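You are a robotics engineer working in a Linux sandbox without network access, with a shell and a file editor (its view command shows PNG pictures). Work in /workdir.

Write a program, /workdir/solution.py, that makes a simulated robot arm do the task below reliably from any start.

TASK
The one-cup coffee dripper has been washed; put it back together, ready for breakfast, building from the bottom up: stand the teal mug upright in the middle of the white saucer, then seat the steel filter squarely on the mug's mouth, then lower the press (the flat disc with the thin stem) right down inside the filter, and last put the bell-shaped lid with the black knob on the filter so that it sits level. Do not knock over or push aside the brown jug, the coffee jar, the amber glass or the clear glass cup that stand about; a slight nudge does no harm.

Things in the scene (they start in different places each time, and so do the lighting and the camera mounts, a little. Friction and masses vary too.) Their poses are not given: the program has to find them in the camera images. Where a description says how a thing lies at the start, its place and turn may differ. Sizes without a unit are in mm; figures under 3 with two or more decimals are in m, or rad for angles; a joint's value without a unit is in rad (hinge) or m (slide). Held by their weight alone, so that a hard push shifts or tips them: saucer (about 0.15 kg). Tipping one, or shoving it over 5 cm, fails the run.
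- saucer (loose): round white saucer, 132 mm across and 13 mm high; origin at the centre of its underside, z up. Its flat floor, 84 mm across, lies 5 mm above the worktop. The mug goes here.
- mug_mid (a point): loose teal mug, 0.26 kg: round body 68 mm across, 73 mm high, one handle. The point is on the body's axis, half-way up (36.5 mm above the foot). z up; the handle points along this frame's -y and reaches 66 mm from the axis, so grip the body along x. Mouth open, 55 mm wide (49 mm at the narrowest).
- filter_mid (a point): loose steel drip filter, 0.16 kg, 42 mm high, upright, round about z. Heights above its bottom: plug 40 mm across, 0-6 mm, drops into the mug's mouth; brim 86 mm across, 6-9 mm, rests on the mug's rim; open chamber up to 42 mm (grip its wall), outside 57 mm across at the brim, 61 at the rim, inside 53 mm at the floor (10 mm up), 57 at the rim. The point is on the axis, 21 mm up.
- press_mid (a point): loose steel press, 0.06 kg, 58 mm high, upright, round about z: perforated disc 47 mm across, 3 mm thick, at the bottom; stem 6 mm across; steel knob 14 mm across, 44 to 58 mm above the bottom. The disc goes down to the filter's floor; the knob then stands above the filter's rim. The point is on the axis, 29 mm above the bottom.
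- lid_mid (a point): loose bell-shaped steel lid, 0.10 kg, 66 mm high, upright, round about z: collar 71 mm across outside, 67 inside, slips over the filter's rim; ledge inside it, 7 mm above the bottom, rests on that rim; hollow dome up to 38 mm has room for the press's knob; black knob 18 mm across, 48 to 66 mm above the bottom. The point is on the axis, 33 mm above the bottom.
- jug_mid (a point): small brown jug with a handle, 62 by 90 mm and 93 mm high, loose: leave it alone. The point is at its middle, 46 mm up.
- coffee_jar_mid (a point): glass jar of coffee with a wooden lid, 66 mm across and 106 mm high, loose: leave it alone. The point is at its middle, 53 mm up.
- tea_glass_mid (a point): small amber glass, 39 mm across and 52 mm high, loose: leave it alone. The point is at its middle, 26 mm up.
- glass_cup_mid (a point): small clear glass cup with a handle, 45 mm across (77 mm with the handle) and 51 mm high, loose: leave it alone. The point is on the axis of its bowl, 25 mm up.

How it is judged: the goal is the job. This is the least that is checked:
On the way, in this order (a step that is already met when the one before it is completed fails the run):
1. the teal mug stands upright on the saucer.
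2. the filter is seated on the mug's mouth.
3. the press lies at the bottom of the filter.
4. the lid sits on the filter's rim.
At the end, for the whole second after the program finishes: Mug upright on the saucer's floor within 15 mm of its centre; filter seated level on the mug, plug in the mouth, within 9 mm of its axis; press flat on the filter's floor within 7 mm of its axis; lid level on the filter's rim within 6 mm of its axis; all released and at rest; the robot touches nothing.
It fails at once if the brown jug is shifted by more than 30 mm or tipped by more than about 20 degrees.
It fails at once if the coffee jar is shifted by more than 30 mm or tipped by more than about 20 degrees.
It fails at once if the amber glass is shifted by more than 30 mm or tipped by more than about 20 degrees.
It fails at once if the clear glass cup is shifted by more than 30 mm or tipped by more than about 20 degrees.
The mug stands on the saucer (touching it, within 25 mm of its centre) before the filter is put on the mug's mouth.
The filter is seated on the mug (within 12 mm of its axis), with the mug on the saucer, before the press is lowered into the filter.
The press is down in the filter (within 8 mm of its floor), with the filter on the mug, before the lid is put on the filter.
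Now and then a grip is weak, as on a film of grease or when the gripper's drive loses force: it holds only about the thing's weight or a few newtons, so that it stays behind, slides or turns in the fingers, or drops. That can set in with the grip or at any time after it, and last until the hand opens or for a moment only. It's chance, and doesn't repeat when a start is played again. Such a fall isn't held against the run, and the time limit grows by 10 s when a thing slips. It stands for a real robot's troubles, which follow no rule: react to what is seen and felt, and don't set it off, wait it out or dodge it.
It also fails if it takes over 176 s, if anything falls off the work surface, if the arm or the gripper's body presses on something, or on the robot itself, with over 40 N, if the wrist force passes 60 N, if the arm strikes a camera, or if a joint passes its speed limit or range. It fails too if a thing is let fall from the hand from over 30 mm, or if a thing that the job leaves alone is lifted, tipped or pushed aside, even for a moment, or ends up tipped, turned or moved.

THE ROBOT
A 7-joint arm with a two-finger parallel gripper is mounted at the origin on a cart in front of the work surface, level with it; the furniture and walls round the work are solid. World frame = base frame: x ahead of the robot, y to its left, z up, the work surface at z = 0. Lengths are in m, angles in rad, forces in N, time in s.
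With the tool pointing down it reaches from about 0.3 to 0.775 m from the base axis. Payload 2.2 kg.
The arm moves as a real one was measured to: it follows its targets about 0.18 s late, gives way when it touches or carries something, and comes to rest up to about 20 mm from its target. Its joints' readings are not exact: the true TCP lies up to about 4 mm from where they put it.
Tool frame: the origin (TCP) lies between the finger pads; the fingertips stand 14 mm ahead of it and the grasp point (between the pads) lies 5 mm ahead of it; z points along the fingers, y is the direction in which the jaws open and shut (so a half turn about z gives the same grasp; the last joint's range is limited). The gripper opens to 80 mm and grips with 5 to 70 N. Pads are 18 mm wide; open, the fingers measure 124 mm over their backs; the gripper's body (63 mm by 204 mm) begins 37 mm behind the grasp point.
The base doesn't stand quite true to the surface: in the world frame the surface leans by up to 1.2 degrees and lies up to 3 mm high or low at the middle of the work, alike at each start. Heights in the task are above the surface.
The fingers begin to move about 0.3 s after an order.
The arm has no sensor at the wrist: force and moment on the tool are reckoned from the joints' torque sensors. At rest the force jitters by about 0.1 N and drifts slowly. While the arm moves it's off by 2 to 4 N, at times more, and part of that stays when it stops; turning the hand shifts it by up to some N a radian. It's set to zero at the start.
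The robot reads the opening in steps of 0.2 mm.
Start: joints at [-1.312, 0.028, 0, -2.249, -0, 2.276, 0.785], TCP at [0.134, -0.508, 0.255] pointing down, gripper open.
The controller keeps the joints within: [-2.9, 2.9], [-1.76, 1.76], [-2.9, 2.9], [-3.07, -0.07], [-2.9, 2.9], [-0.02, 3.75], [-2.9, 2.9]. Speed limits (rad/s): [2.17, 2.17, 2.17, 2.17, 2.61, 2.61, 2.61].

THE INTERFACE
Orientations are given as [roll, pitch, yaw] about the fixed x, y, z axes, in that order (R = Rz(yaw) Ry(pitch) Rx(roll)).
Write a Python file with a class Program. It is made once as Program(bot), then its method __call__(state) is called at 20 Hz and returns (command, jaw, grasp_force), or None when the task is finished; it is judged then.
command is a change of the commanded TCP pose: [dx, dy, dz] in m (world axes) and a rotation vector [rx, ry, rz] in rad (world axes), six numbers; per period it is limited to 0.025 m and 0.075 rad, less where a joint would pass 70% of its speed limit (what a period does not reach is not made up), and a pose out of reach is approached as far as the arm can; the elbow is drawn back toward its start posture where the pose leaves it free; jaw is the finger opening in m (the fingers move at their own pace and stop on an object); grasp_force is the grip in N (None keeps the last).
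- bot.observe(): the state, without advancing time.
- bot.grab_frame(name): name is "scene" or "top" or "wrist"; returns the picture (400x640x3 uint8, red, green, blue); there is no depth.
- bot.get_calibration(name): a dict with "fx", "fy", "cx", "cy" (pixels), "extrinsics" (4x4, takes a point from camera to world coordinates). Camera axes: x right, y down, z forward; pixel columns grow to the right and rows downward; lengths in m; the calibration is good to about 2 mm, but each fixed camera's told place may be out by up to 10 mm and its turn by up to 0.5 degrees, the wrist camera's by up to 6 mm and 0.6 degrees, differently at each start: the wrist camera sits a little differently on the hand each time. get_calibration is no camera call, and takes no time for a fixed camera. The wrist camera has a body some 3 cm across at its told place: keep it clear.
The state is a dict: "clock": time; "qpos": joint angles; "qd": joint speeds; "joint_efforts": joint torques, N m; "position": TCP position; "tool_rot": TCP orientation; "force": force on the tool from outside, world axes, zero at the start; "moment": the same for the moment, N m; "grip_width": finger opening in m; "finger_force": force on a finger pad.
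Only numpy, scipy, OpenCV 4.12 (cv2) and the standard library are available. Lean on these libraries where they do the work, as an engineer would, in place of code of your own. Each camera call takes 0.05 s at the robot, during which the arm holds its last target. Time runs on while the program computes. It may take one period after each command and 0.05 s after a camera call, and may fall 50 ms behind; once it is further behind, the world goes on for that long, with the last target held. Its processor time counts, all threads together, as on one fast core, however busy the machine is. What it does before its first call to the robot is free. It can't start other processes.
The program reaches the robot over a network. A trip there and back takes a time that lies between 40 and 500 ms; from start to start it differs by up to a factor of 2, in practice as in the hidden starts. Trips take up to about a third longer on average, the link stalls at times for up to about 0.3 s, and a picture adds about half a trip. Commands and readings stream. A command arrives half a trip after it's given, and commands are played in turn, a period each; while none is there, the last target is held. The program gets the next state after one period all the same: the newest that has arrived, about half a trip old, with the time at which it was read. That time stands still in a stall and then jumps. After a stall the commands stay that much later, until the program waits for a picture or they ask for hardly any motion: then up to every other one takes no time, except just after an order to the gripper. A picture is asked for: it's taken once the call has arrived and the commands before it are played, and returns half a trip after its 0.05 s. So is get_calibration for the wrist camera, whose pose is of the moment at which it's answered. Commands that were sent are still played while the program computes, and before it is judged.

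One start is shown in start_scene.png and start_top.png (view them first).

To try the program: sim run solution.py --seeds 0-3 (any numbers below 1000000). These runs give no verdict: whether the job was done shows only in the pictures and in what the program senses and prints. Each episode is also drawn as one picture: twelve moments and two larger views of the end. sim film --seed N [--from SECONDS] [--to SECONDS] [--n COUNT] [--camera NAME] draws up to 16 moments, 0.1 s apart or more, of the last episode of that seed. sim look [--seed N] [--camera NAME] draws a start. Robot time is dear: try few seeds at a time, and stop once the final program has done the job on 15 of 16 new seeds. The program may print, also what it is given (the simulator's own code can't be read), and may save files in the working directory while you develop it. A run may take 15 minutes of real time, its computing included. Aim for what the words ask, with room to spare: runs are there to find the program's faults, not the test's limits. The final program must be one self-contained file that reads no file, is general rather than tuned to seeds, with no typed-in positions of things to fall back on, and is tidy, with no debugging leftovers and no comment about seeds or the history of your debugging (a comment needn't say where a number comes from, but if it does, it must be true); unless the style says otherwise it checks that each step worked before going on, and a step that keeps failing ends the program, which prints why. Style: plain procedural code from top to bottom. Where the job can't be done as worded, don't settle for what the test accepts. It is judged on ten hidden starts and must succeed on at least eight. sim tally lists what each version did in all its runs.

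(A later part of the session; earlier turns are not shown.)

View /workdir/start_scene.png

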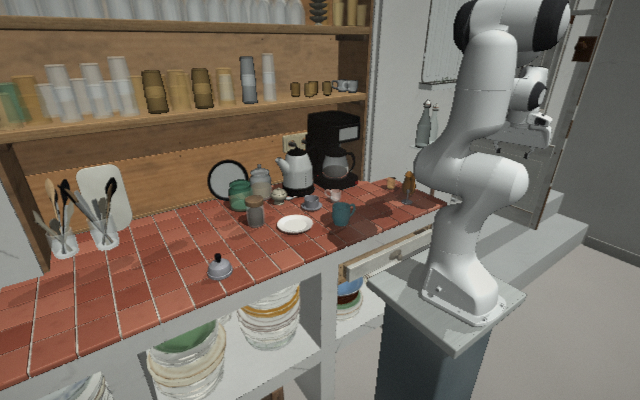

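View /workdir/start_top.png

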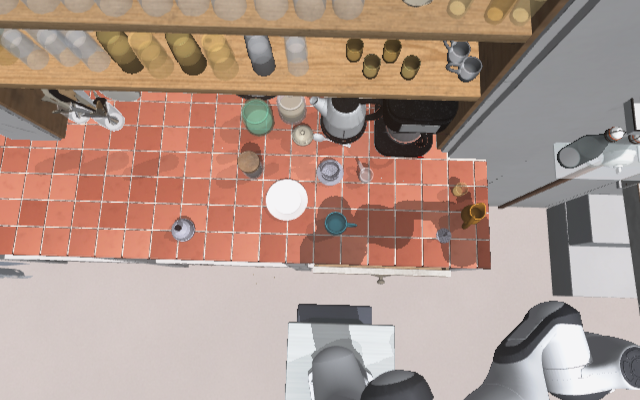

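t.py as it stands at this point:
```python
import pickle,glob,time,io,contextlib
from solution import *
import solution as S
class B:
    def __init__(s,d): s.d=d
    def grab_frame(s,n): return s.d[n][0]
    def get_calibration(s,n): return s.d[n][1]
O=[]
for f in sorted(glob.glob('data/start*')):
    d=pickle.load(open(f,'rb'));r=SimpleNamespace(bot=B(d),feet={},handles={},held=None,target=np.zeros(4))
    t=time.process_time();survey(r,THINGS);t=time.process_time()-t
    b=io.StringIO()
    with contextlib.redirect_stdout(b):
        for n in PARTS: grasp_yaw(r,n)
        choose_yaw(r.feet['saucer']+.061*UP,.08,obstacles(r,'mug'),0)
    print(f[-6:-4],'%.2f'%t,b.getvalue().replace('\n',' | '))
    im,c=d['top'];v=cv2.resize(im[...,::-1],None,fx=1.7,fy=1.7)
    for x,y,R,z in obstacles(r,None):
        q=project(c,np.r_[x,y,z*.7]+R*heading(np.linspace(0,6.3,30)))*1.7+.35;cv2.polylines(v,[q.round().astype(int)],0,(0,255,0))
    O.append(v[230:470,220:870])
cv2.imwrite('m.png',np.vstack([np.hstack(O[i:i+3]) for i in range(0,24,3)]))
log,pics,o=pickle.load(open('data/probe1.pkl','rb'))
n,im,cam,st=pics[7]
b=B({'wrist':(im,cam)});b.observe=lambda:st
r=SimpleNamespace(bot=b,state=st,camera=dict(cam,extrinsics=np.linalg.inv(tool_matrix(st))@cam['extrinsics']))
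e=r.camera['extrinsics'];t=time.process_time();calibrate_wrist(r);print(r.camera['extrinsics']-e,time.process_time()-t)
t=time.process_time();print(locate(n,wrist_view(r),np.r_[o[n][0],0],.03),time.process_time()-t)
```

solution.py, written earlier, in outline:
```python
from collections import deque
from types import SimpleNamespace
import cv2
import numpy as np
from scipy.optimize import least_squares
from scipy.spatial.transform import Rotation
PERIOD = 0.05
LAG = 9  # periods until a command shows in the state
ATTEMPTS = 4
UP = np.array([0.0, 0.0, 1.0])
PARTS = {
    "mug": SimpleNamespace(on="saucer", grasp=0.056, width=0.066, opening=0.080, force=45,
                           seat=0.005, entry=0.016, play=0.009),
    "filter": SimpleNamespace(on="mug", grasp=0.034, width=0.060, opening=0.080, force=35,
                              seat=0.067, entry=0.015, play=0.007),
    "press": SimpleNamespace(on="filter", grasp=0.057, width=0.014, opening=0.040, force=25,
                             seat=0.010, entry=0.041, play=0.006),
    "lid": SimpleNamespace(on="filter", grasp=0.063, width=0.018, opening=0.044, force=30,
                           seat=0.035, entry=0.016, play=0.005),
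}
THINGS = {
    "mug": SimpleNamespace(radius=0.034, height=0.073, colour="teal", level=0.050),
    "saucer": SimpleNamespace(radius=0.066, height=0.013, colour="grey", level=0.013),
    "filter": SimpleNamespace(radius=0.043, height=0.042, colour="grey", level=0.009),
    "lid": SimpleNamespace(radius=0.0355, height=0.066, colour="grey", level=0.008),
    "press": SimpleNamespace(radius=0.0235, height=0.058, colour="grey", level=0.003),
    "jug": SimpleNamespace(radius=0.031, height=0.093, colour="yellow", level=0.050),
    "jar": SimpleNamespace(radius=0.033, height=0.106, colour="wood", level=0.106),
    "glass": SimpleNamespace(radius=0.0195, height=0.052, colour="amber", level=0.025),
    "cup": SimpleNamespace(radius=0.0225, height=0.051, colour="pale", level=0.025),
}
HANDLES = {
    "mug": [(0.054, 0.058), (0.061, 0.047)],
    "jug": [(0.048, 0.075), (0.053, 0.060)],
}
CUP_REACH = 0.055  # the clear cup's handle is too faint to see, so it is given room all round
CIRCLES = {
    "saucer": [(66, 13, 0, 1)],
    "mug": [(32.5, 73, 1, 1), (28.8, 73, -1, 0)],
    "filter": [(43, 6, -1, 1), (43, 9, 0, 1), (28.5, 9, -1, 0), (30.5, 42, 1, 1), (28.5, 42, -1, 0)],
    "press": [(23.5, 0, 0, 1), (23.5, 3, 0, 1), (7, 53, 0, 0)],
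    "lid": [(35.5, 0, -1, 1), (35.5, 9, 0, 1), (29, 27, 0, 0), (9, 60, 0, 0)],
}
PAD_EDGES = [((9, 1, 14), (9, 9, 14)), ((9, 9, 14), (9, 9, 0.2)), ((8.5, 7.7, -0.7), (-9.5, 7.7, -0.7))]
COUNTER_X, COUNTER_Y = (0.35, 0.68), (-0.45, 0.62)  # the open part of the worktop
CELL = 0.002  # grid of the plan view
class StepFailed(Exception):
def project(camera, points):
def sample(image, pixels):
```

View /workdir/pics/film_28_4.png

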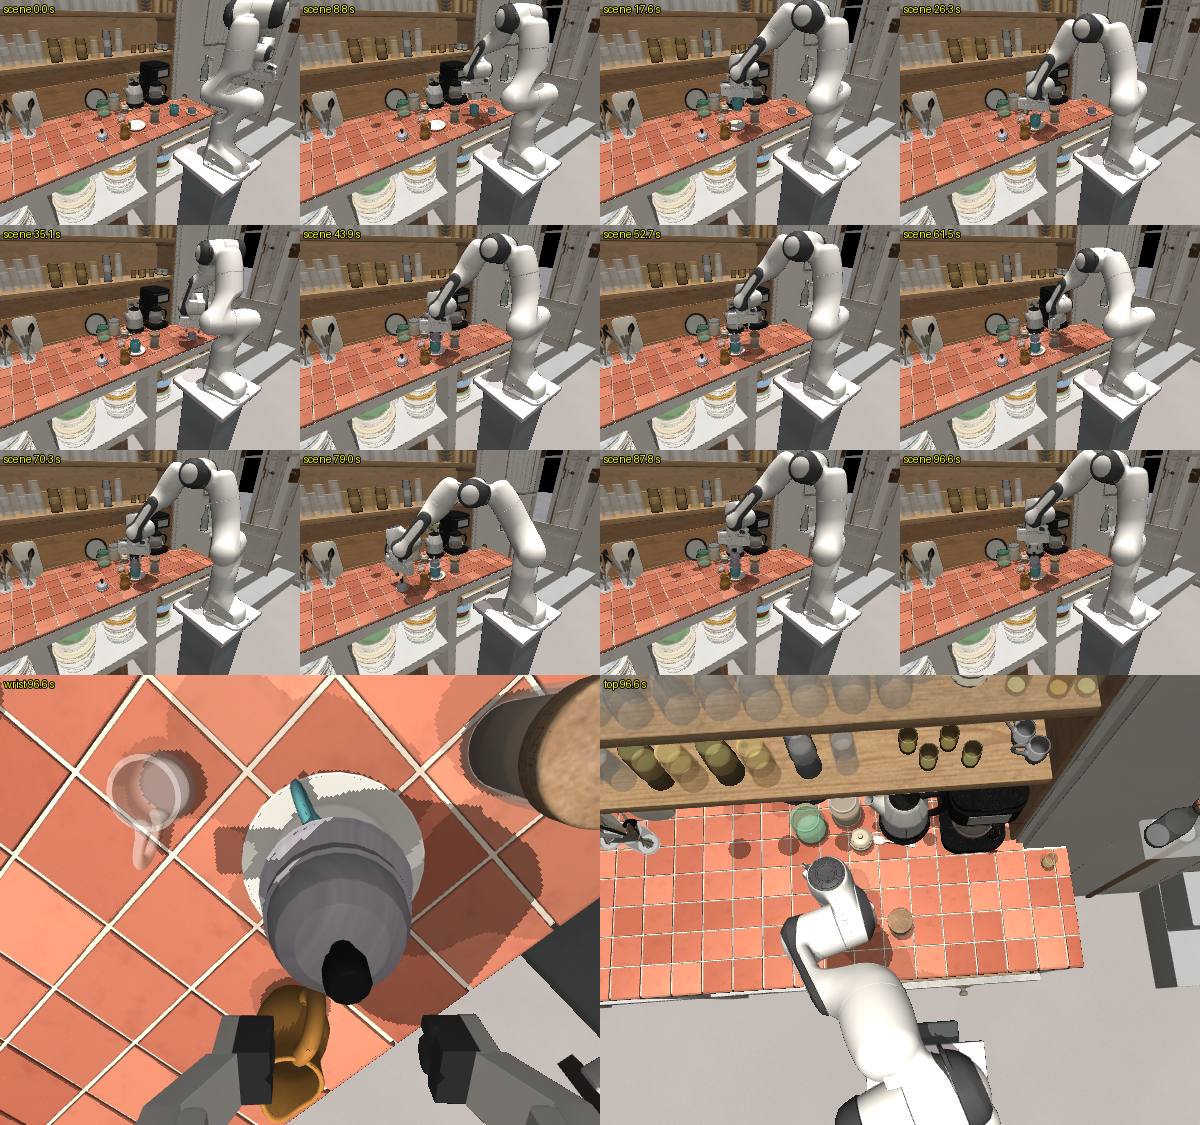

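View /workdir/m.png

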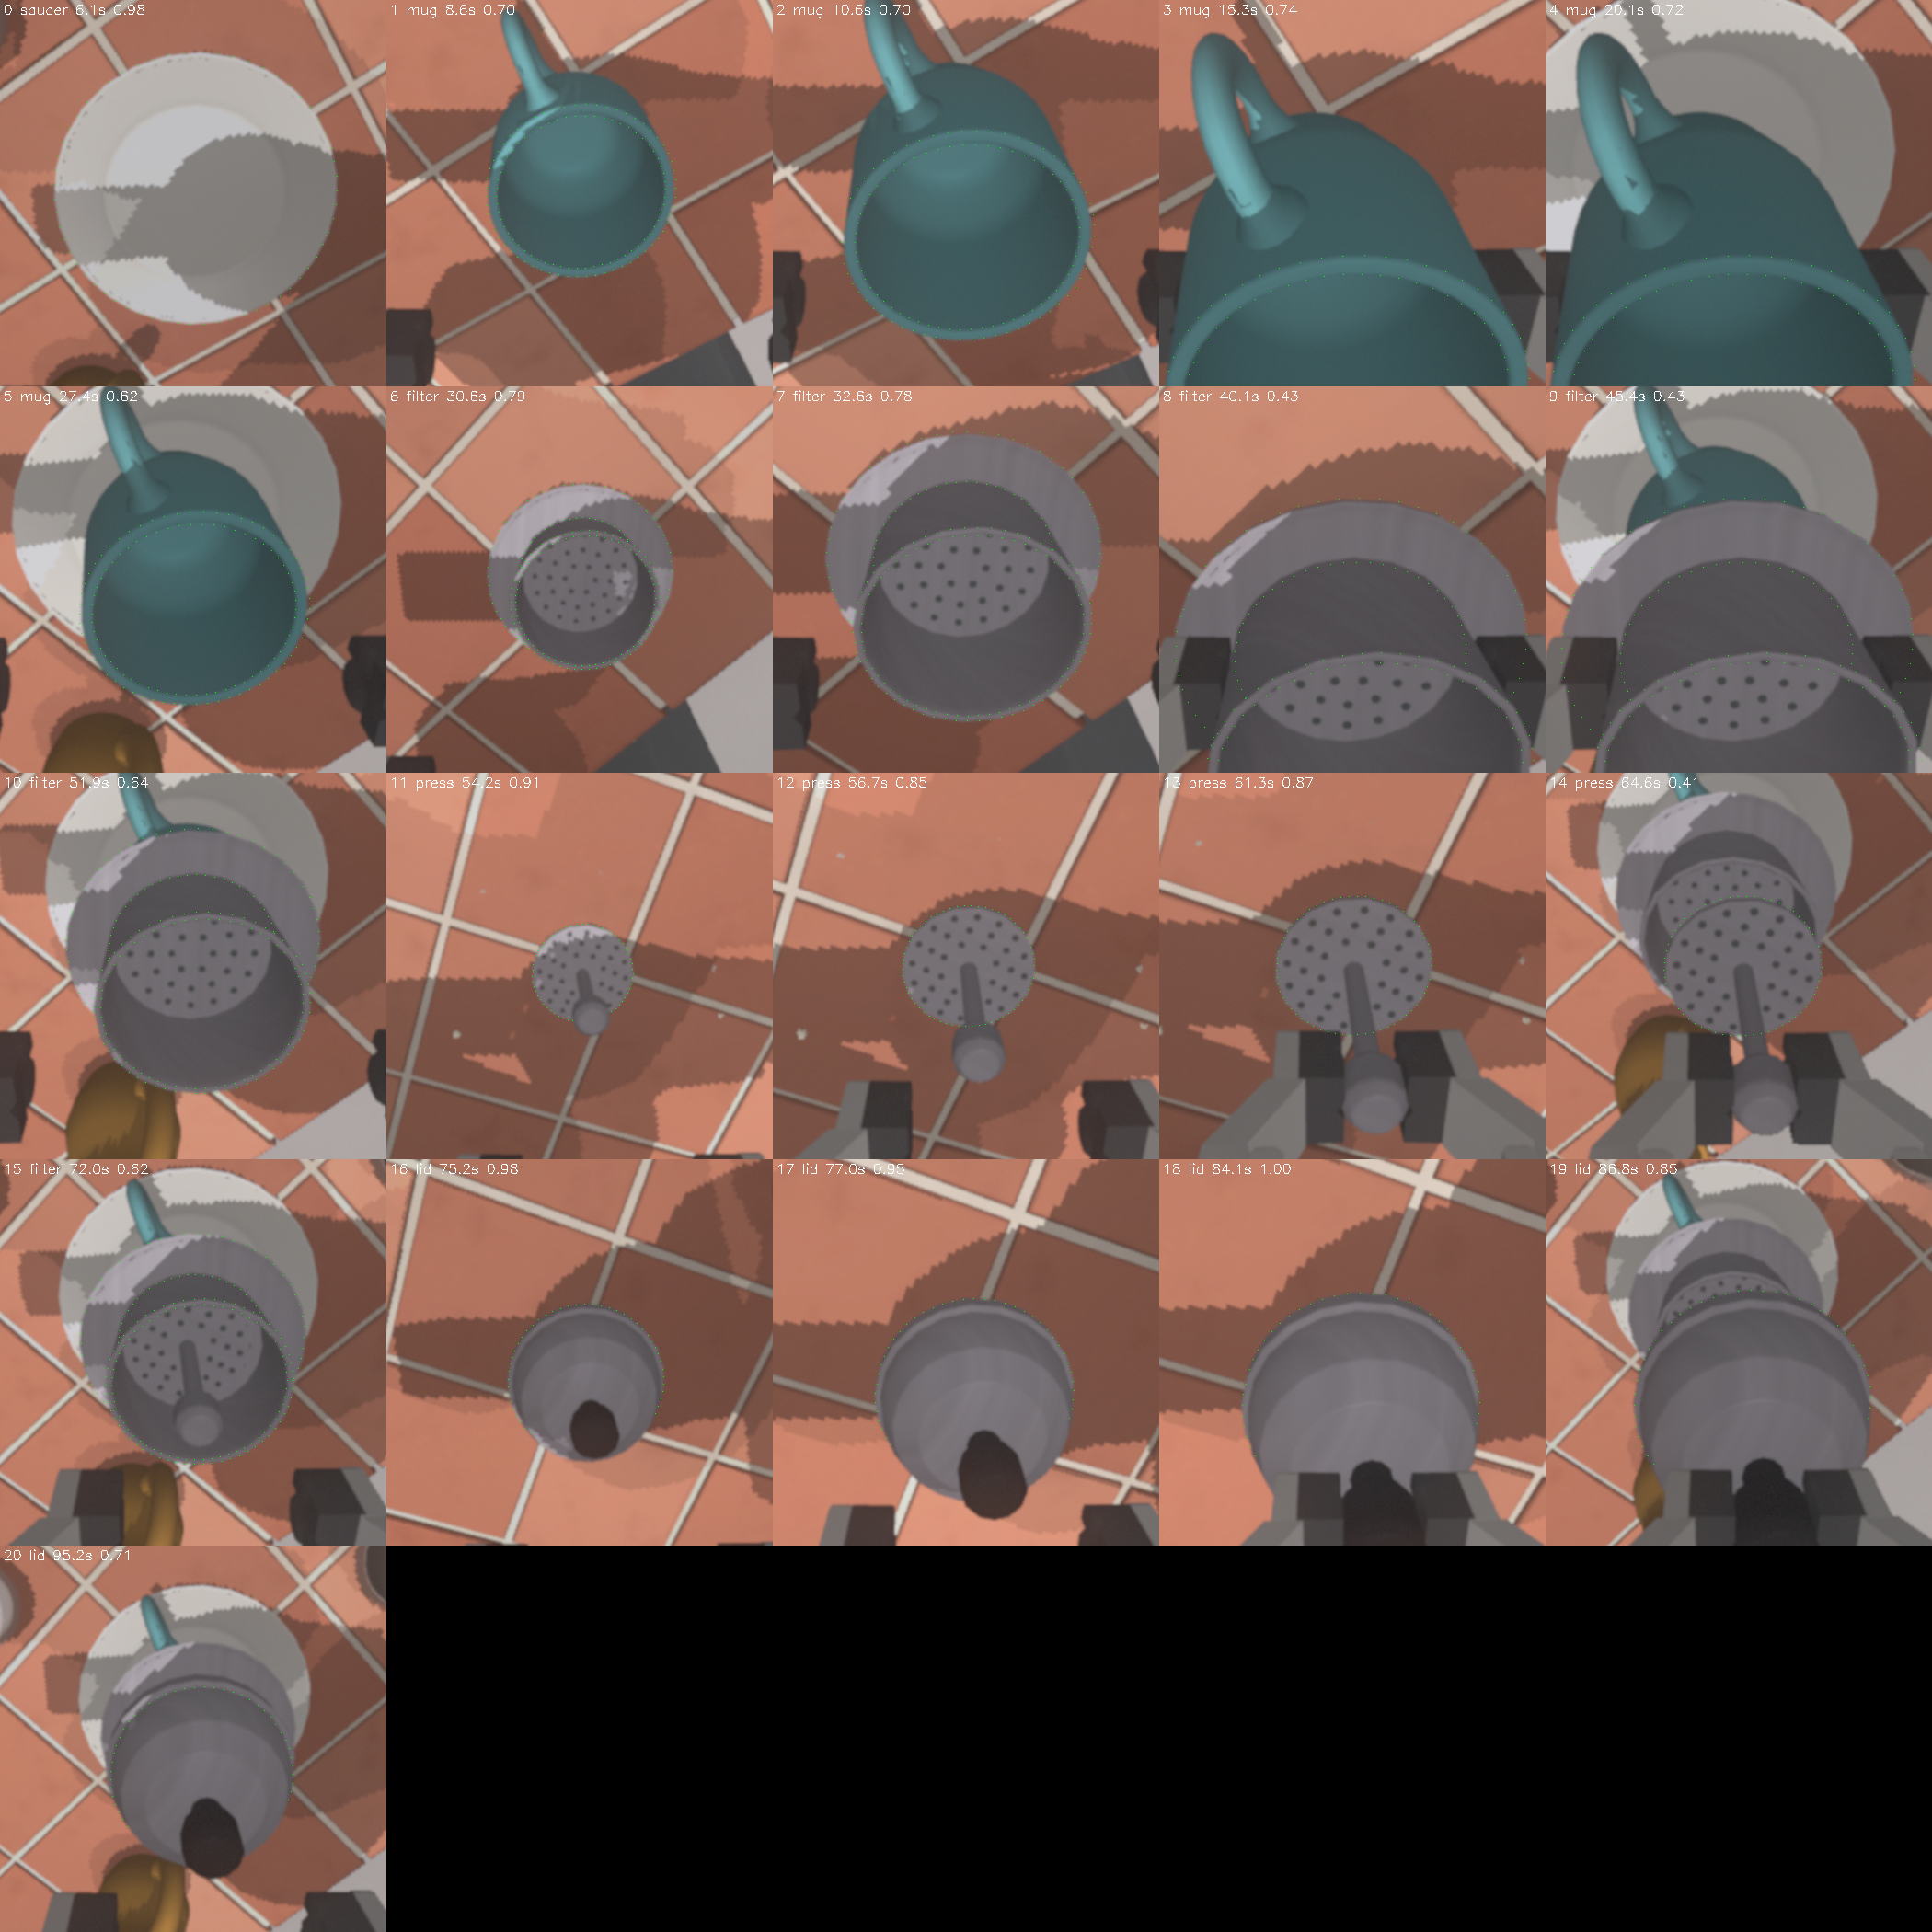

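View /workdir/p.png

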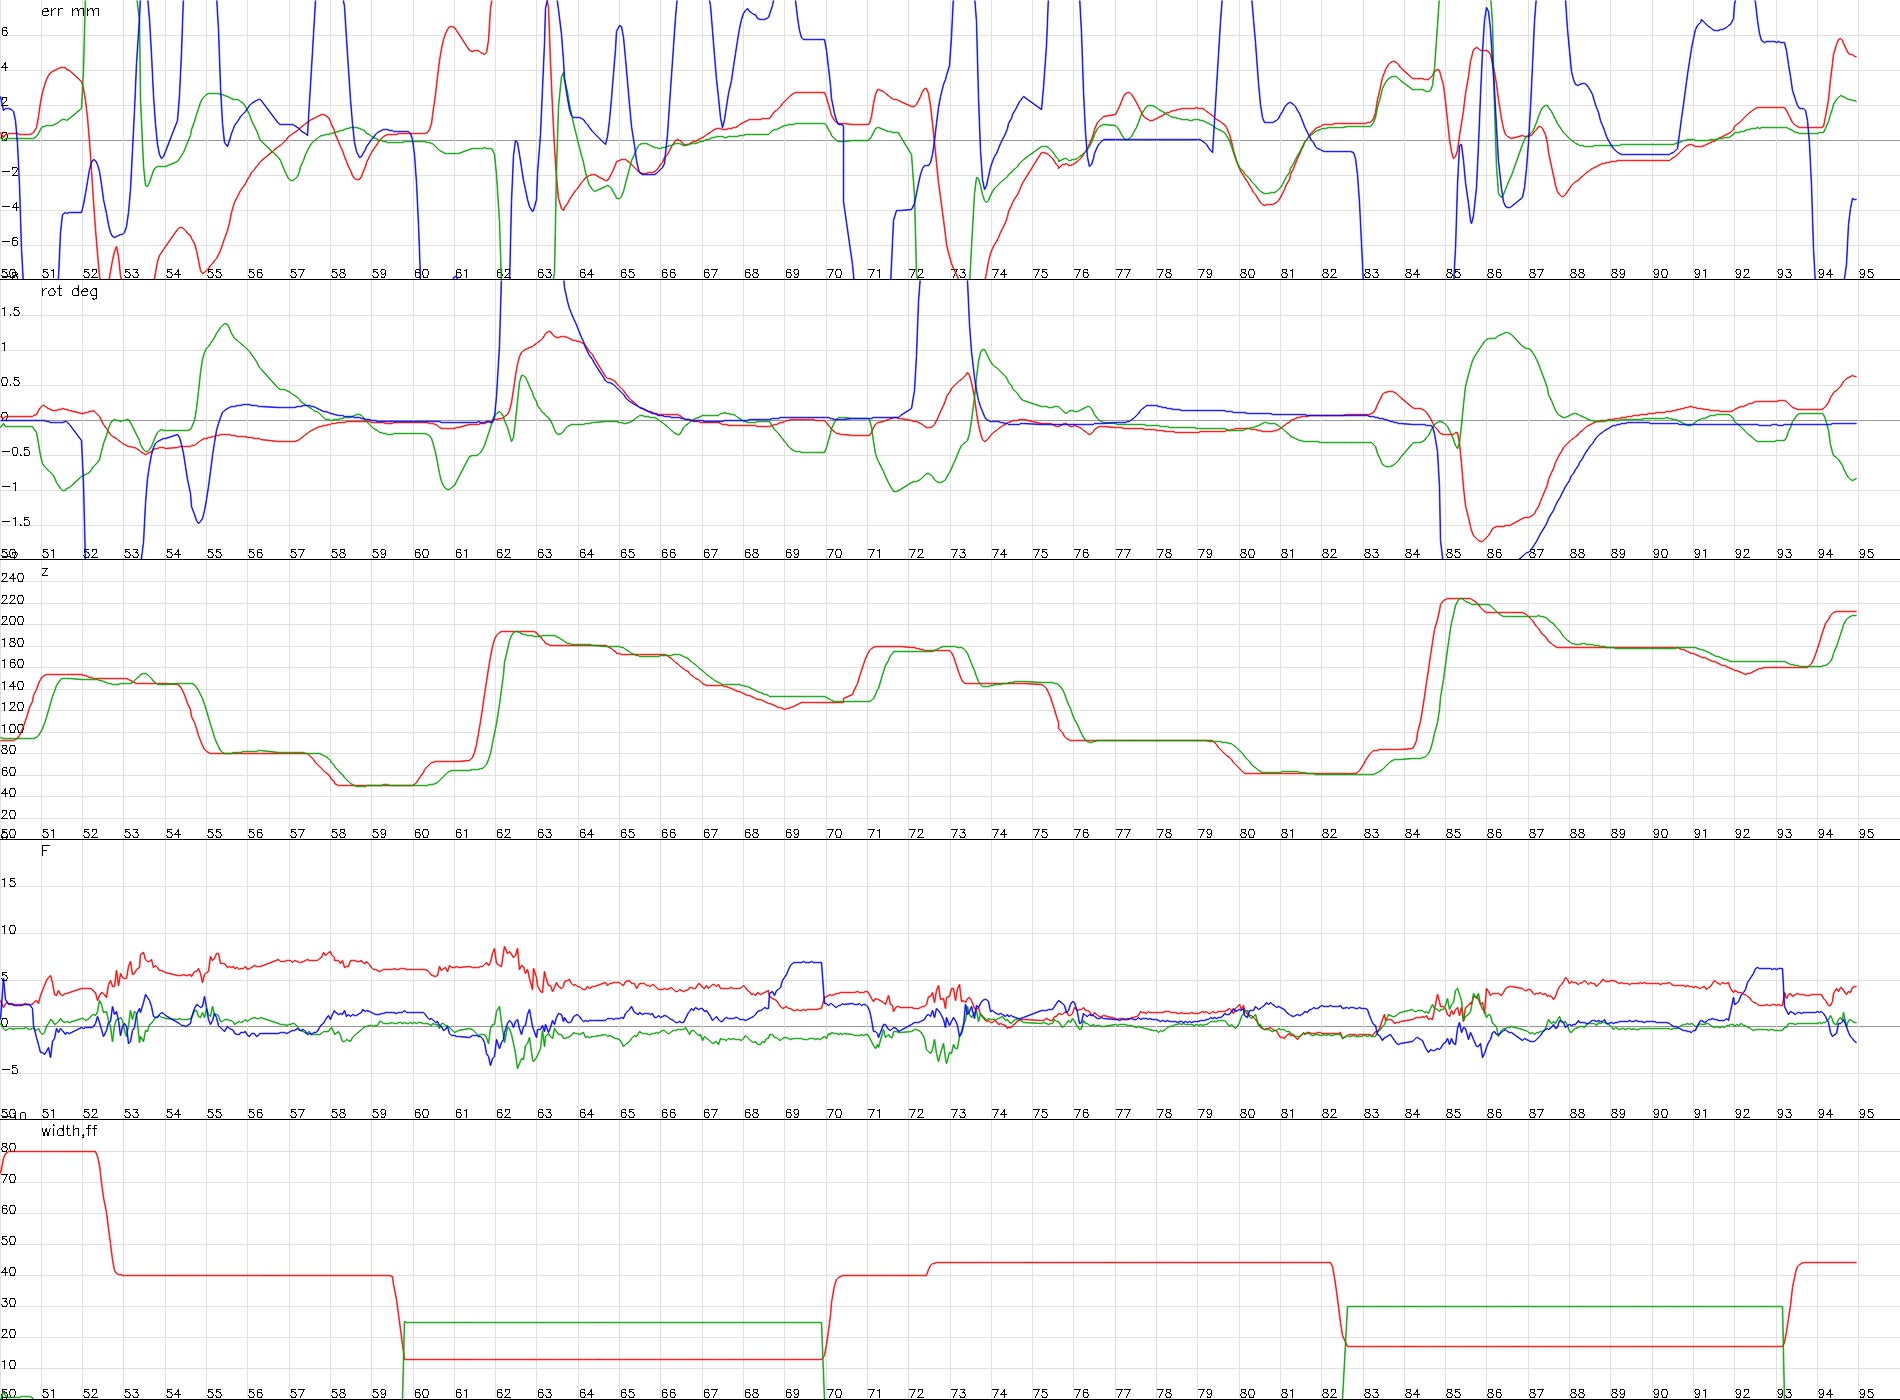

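```bash
cd /workdir; cat > t.py <<'E'
import pickle,sys
from solution import *
L=pickle.load(open(f'data/run_4.pkl','rb'))
# radial unwrapping of lid views: fit single circles given the axis
def circ(ks,r,z,sign,arc=np.pi,fixz=False):
    x=np.array([r,z],float)
    for reach in(6,4,3,2):
        obs=[]
        for k in ks:
            name,i,cam,tool,guess,_,res,held=L['fits'][k];foot=res[0]
            rgb=cv2.GaussianBlur(L['pics'][i][1].astype('f'),(0,0),.6)+6;cues=np.dstack([np.log(rgb.mean(2)),0*rgb[...,0]])
            e=cam['extrinsics'][:3,3]-foot;rad=heading(np.arctan2(e[1],e[0])+np.linspace(-arc,arc,80))
            P=foot+(x[0]*rad+x[1]*UP)/1000;n=edge_normals(cam,P,np.cross(UP,rad))
            h,g=snap_to_edges(cues,project(cam,P),n,np.tile([sign,0],(80,1)),reach);obs.append((cam,foot,rad,n,h,g))
        f=lambda x:np.concatenate([((project(c,ft+(x[0]*rad+x[1]*UP)/1000)-h)*n).sum(1)[g] for c,ft,rad,n,h,g in obs])
        s=least_squares(f,x,loss='cauchy',f_scale=.5);x=s.x
    print(ks,(r,z),x.round(2),(abs(s.fun)<1).sum()/80/len(ks))
for a in ((35.5,9,1,1.3),(33,9,-1,1.5),(29,27,1,1.5),(18,36,1,2),(20,35,1,2)): circ([16,17,18],*a)
for a in ((43,9,1,1.2),(28.5,9,-1,1.2),(30.5,42,1,3),(28.5,42,-1,3)): circ([6,7],*a)
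for a in ((32.5,73,1,3.1),(28.8,73,-1,3.1)): circ([1,2],*a)
for a in ((5,58,1,3.1),(23.5,3,1,1.2)): circ([11,12,13],*a)
V=[]
for k,cs in((17,[(35.3,0),(35.3,9),(29,27),(6,48),(9,54),(9,60),(6,66)]),(20,[(35.3,0),(35.3,9),(29,27),(6,48),(9,54),(9,60),(6,66)]),(12,[(7,46),(7,55),(5,58),(3,3)]),(15,[])):
    name,i,cam,tool,guess,_,res,held=L['fits'][k];foot=res[0];s=5
    v=cv2.resize(L['pics'][i][1][...,::-1],None,fx=s,fy=s,interpolation=cv2.INTER_CUBIC);v=np.clip(v*1.7,0,255).astype('u1')
    for r,z in cs:
        for p in project(cam,foot+(r*heading(np.linspace(0,6.28,40))+z*UP)/1000):cv2.circle(v,tuple(((p+.5)*s).astype(int)),1,(0,255,0),-1)
    c=(project(cam,foot+.025*UP)*s).astype(int);V.append(v[c[1]-475:c[1]+475,c[0]-475:c[0]+475])
cv2.imwrite('m.png',np.vstack([np.hstack(V[:2]),np.hstack(V[2:])]))
E
python3 t.py
```

View /workdir/m.png

```text
[16, 17, 18] (35.5, 9) [35.6   8.24] 0.9916666666666667
[16, 17, 18] (33, 9) [33.52 10.13] 0.9958333333333332
[16, 17, 18] (29, 27) [28.26 29.26] 0.7583333333333333
[16, 17, 18] (18, 36) [17.2  35.75] 0.004166666666666667
[16, 17, 18] (20, 35) [35.6   8.18] 0.7875
[6, 7] (43, 9) [43.21  9.58] 0.78125
[6, 7] (28.5, 9) [28.53  8.68] 0.95625
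[6, 7] (30.5, 42) [30.44 42.1 ] 0.525
[6, 7] (28.5, 42) [28.54 41.91] 0.81875
[1, 2] (32.5, 73) [32.58 72.99] 0.46875
[1, 2] (28.8, 73) [28.67 73.37] 0.70625
[11, 12, 13] (5, 58) [ 6.28 54.75] 0.37916666666666665
[11, 12, 13] (23.5, 3) [23.55  2.18] 0.8958333333333334
```

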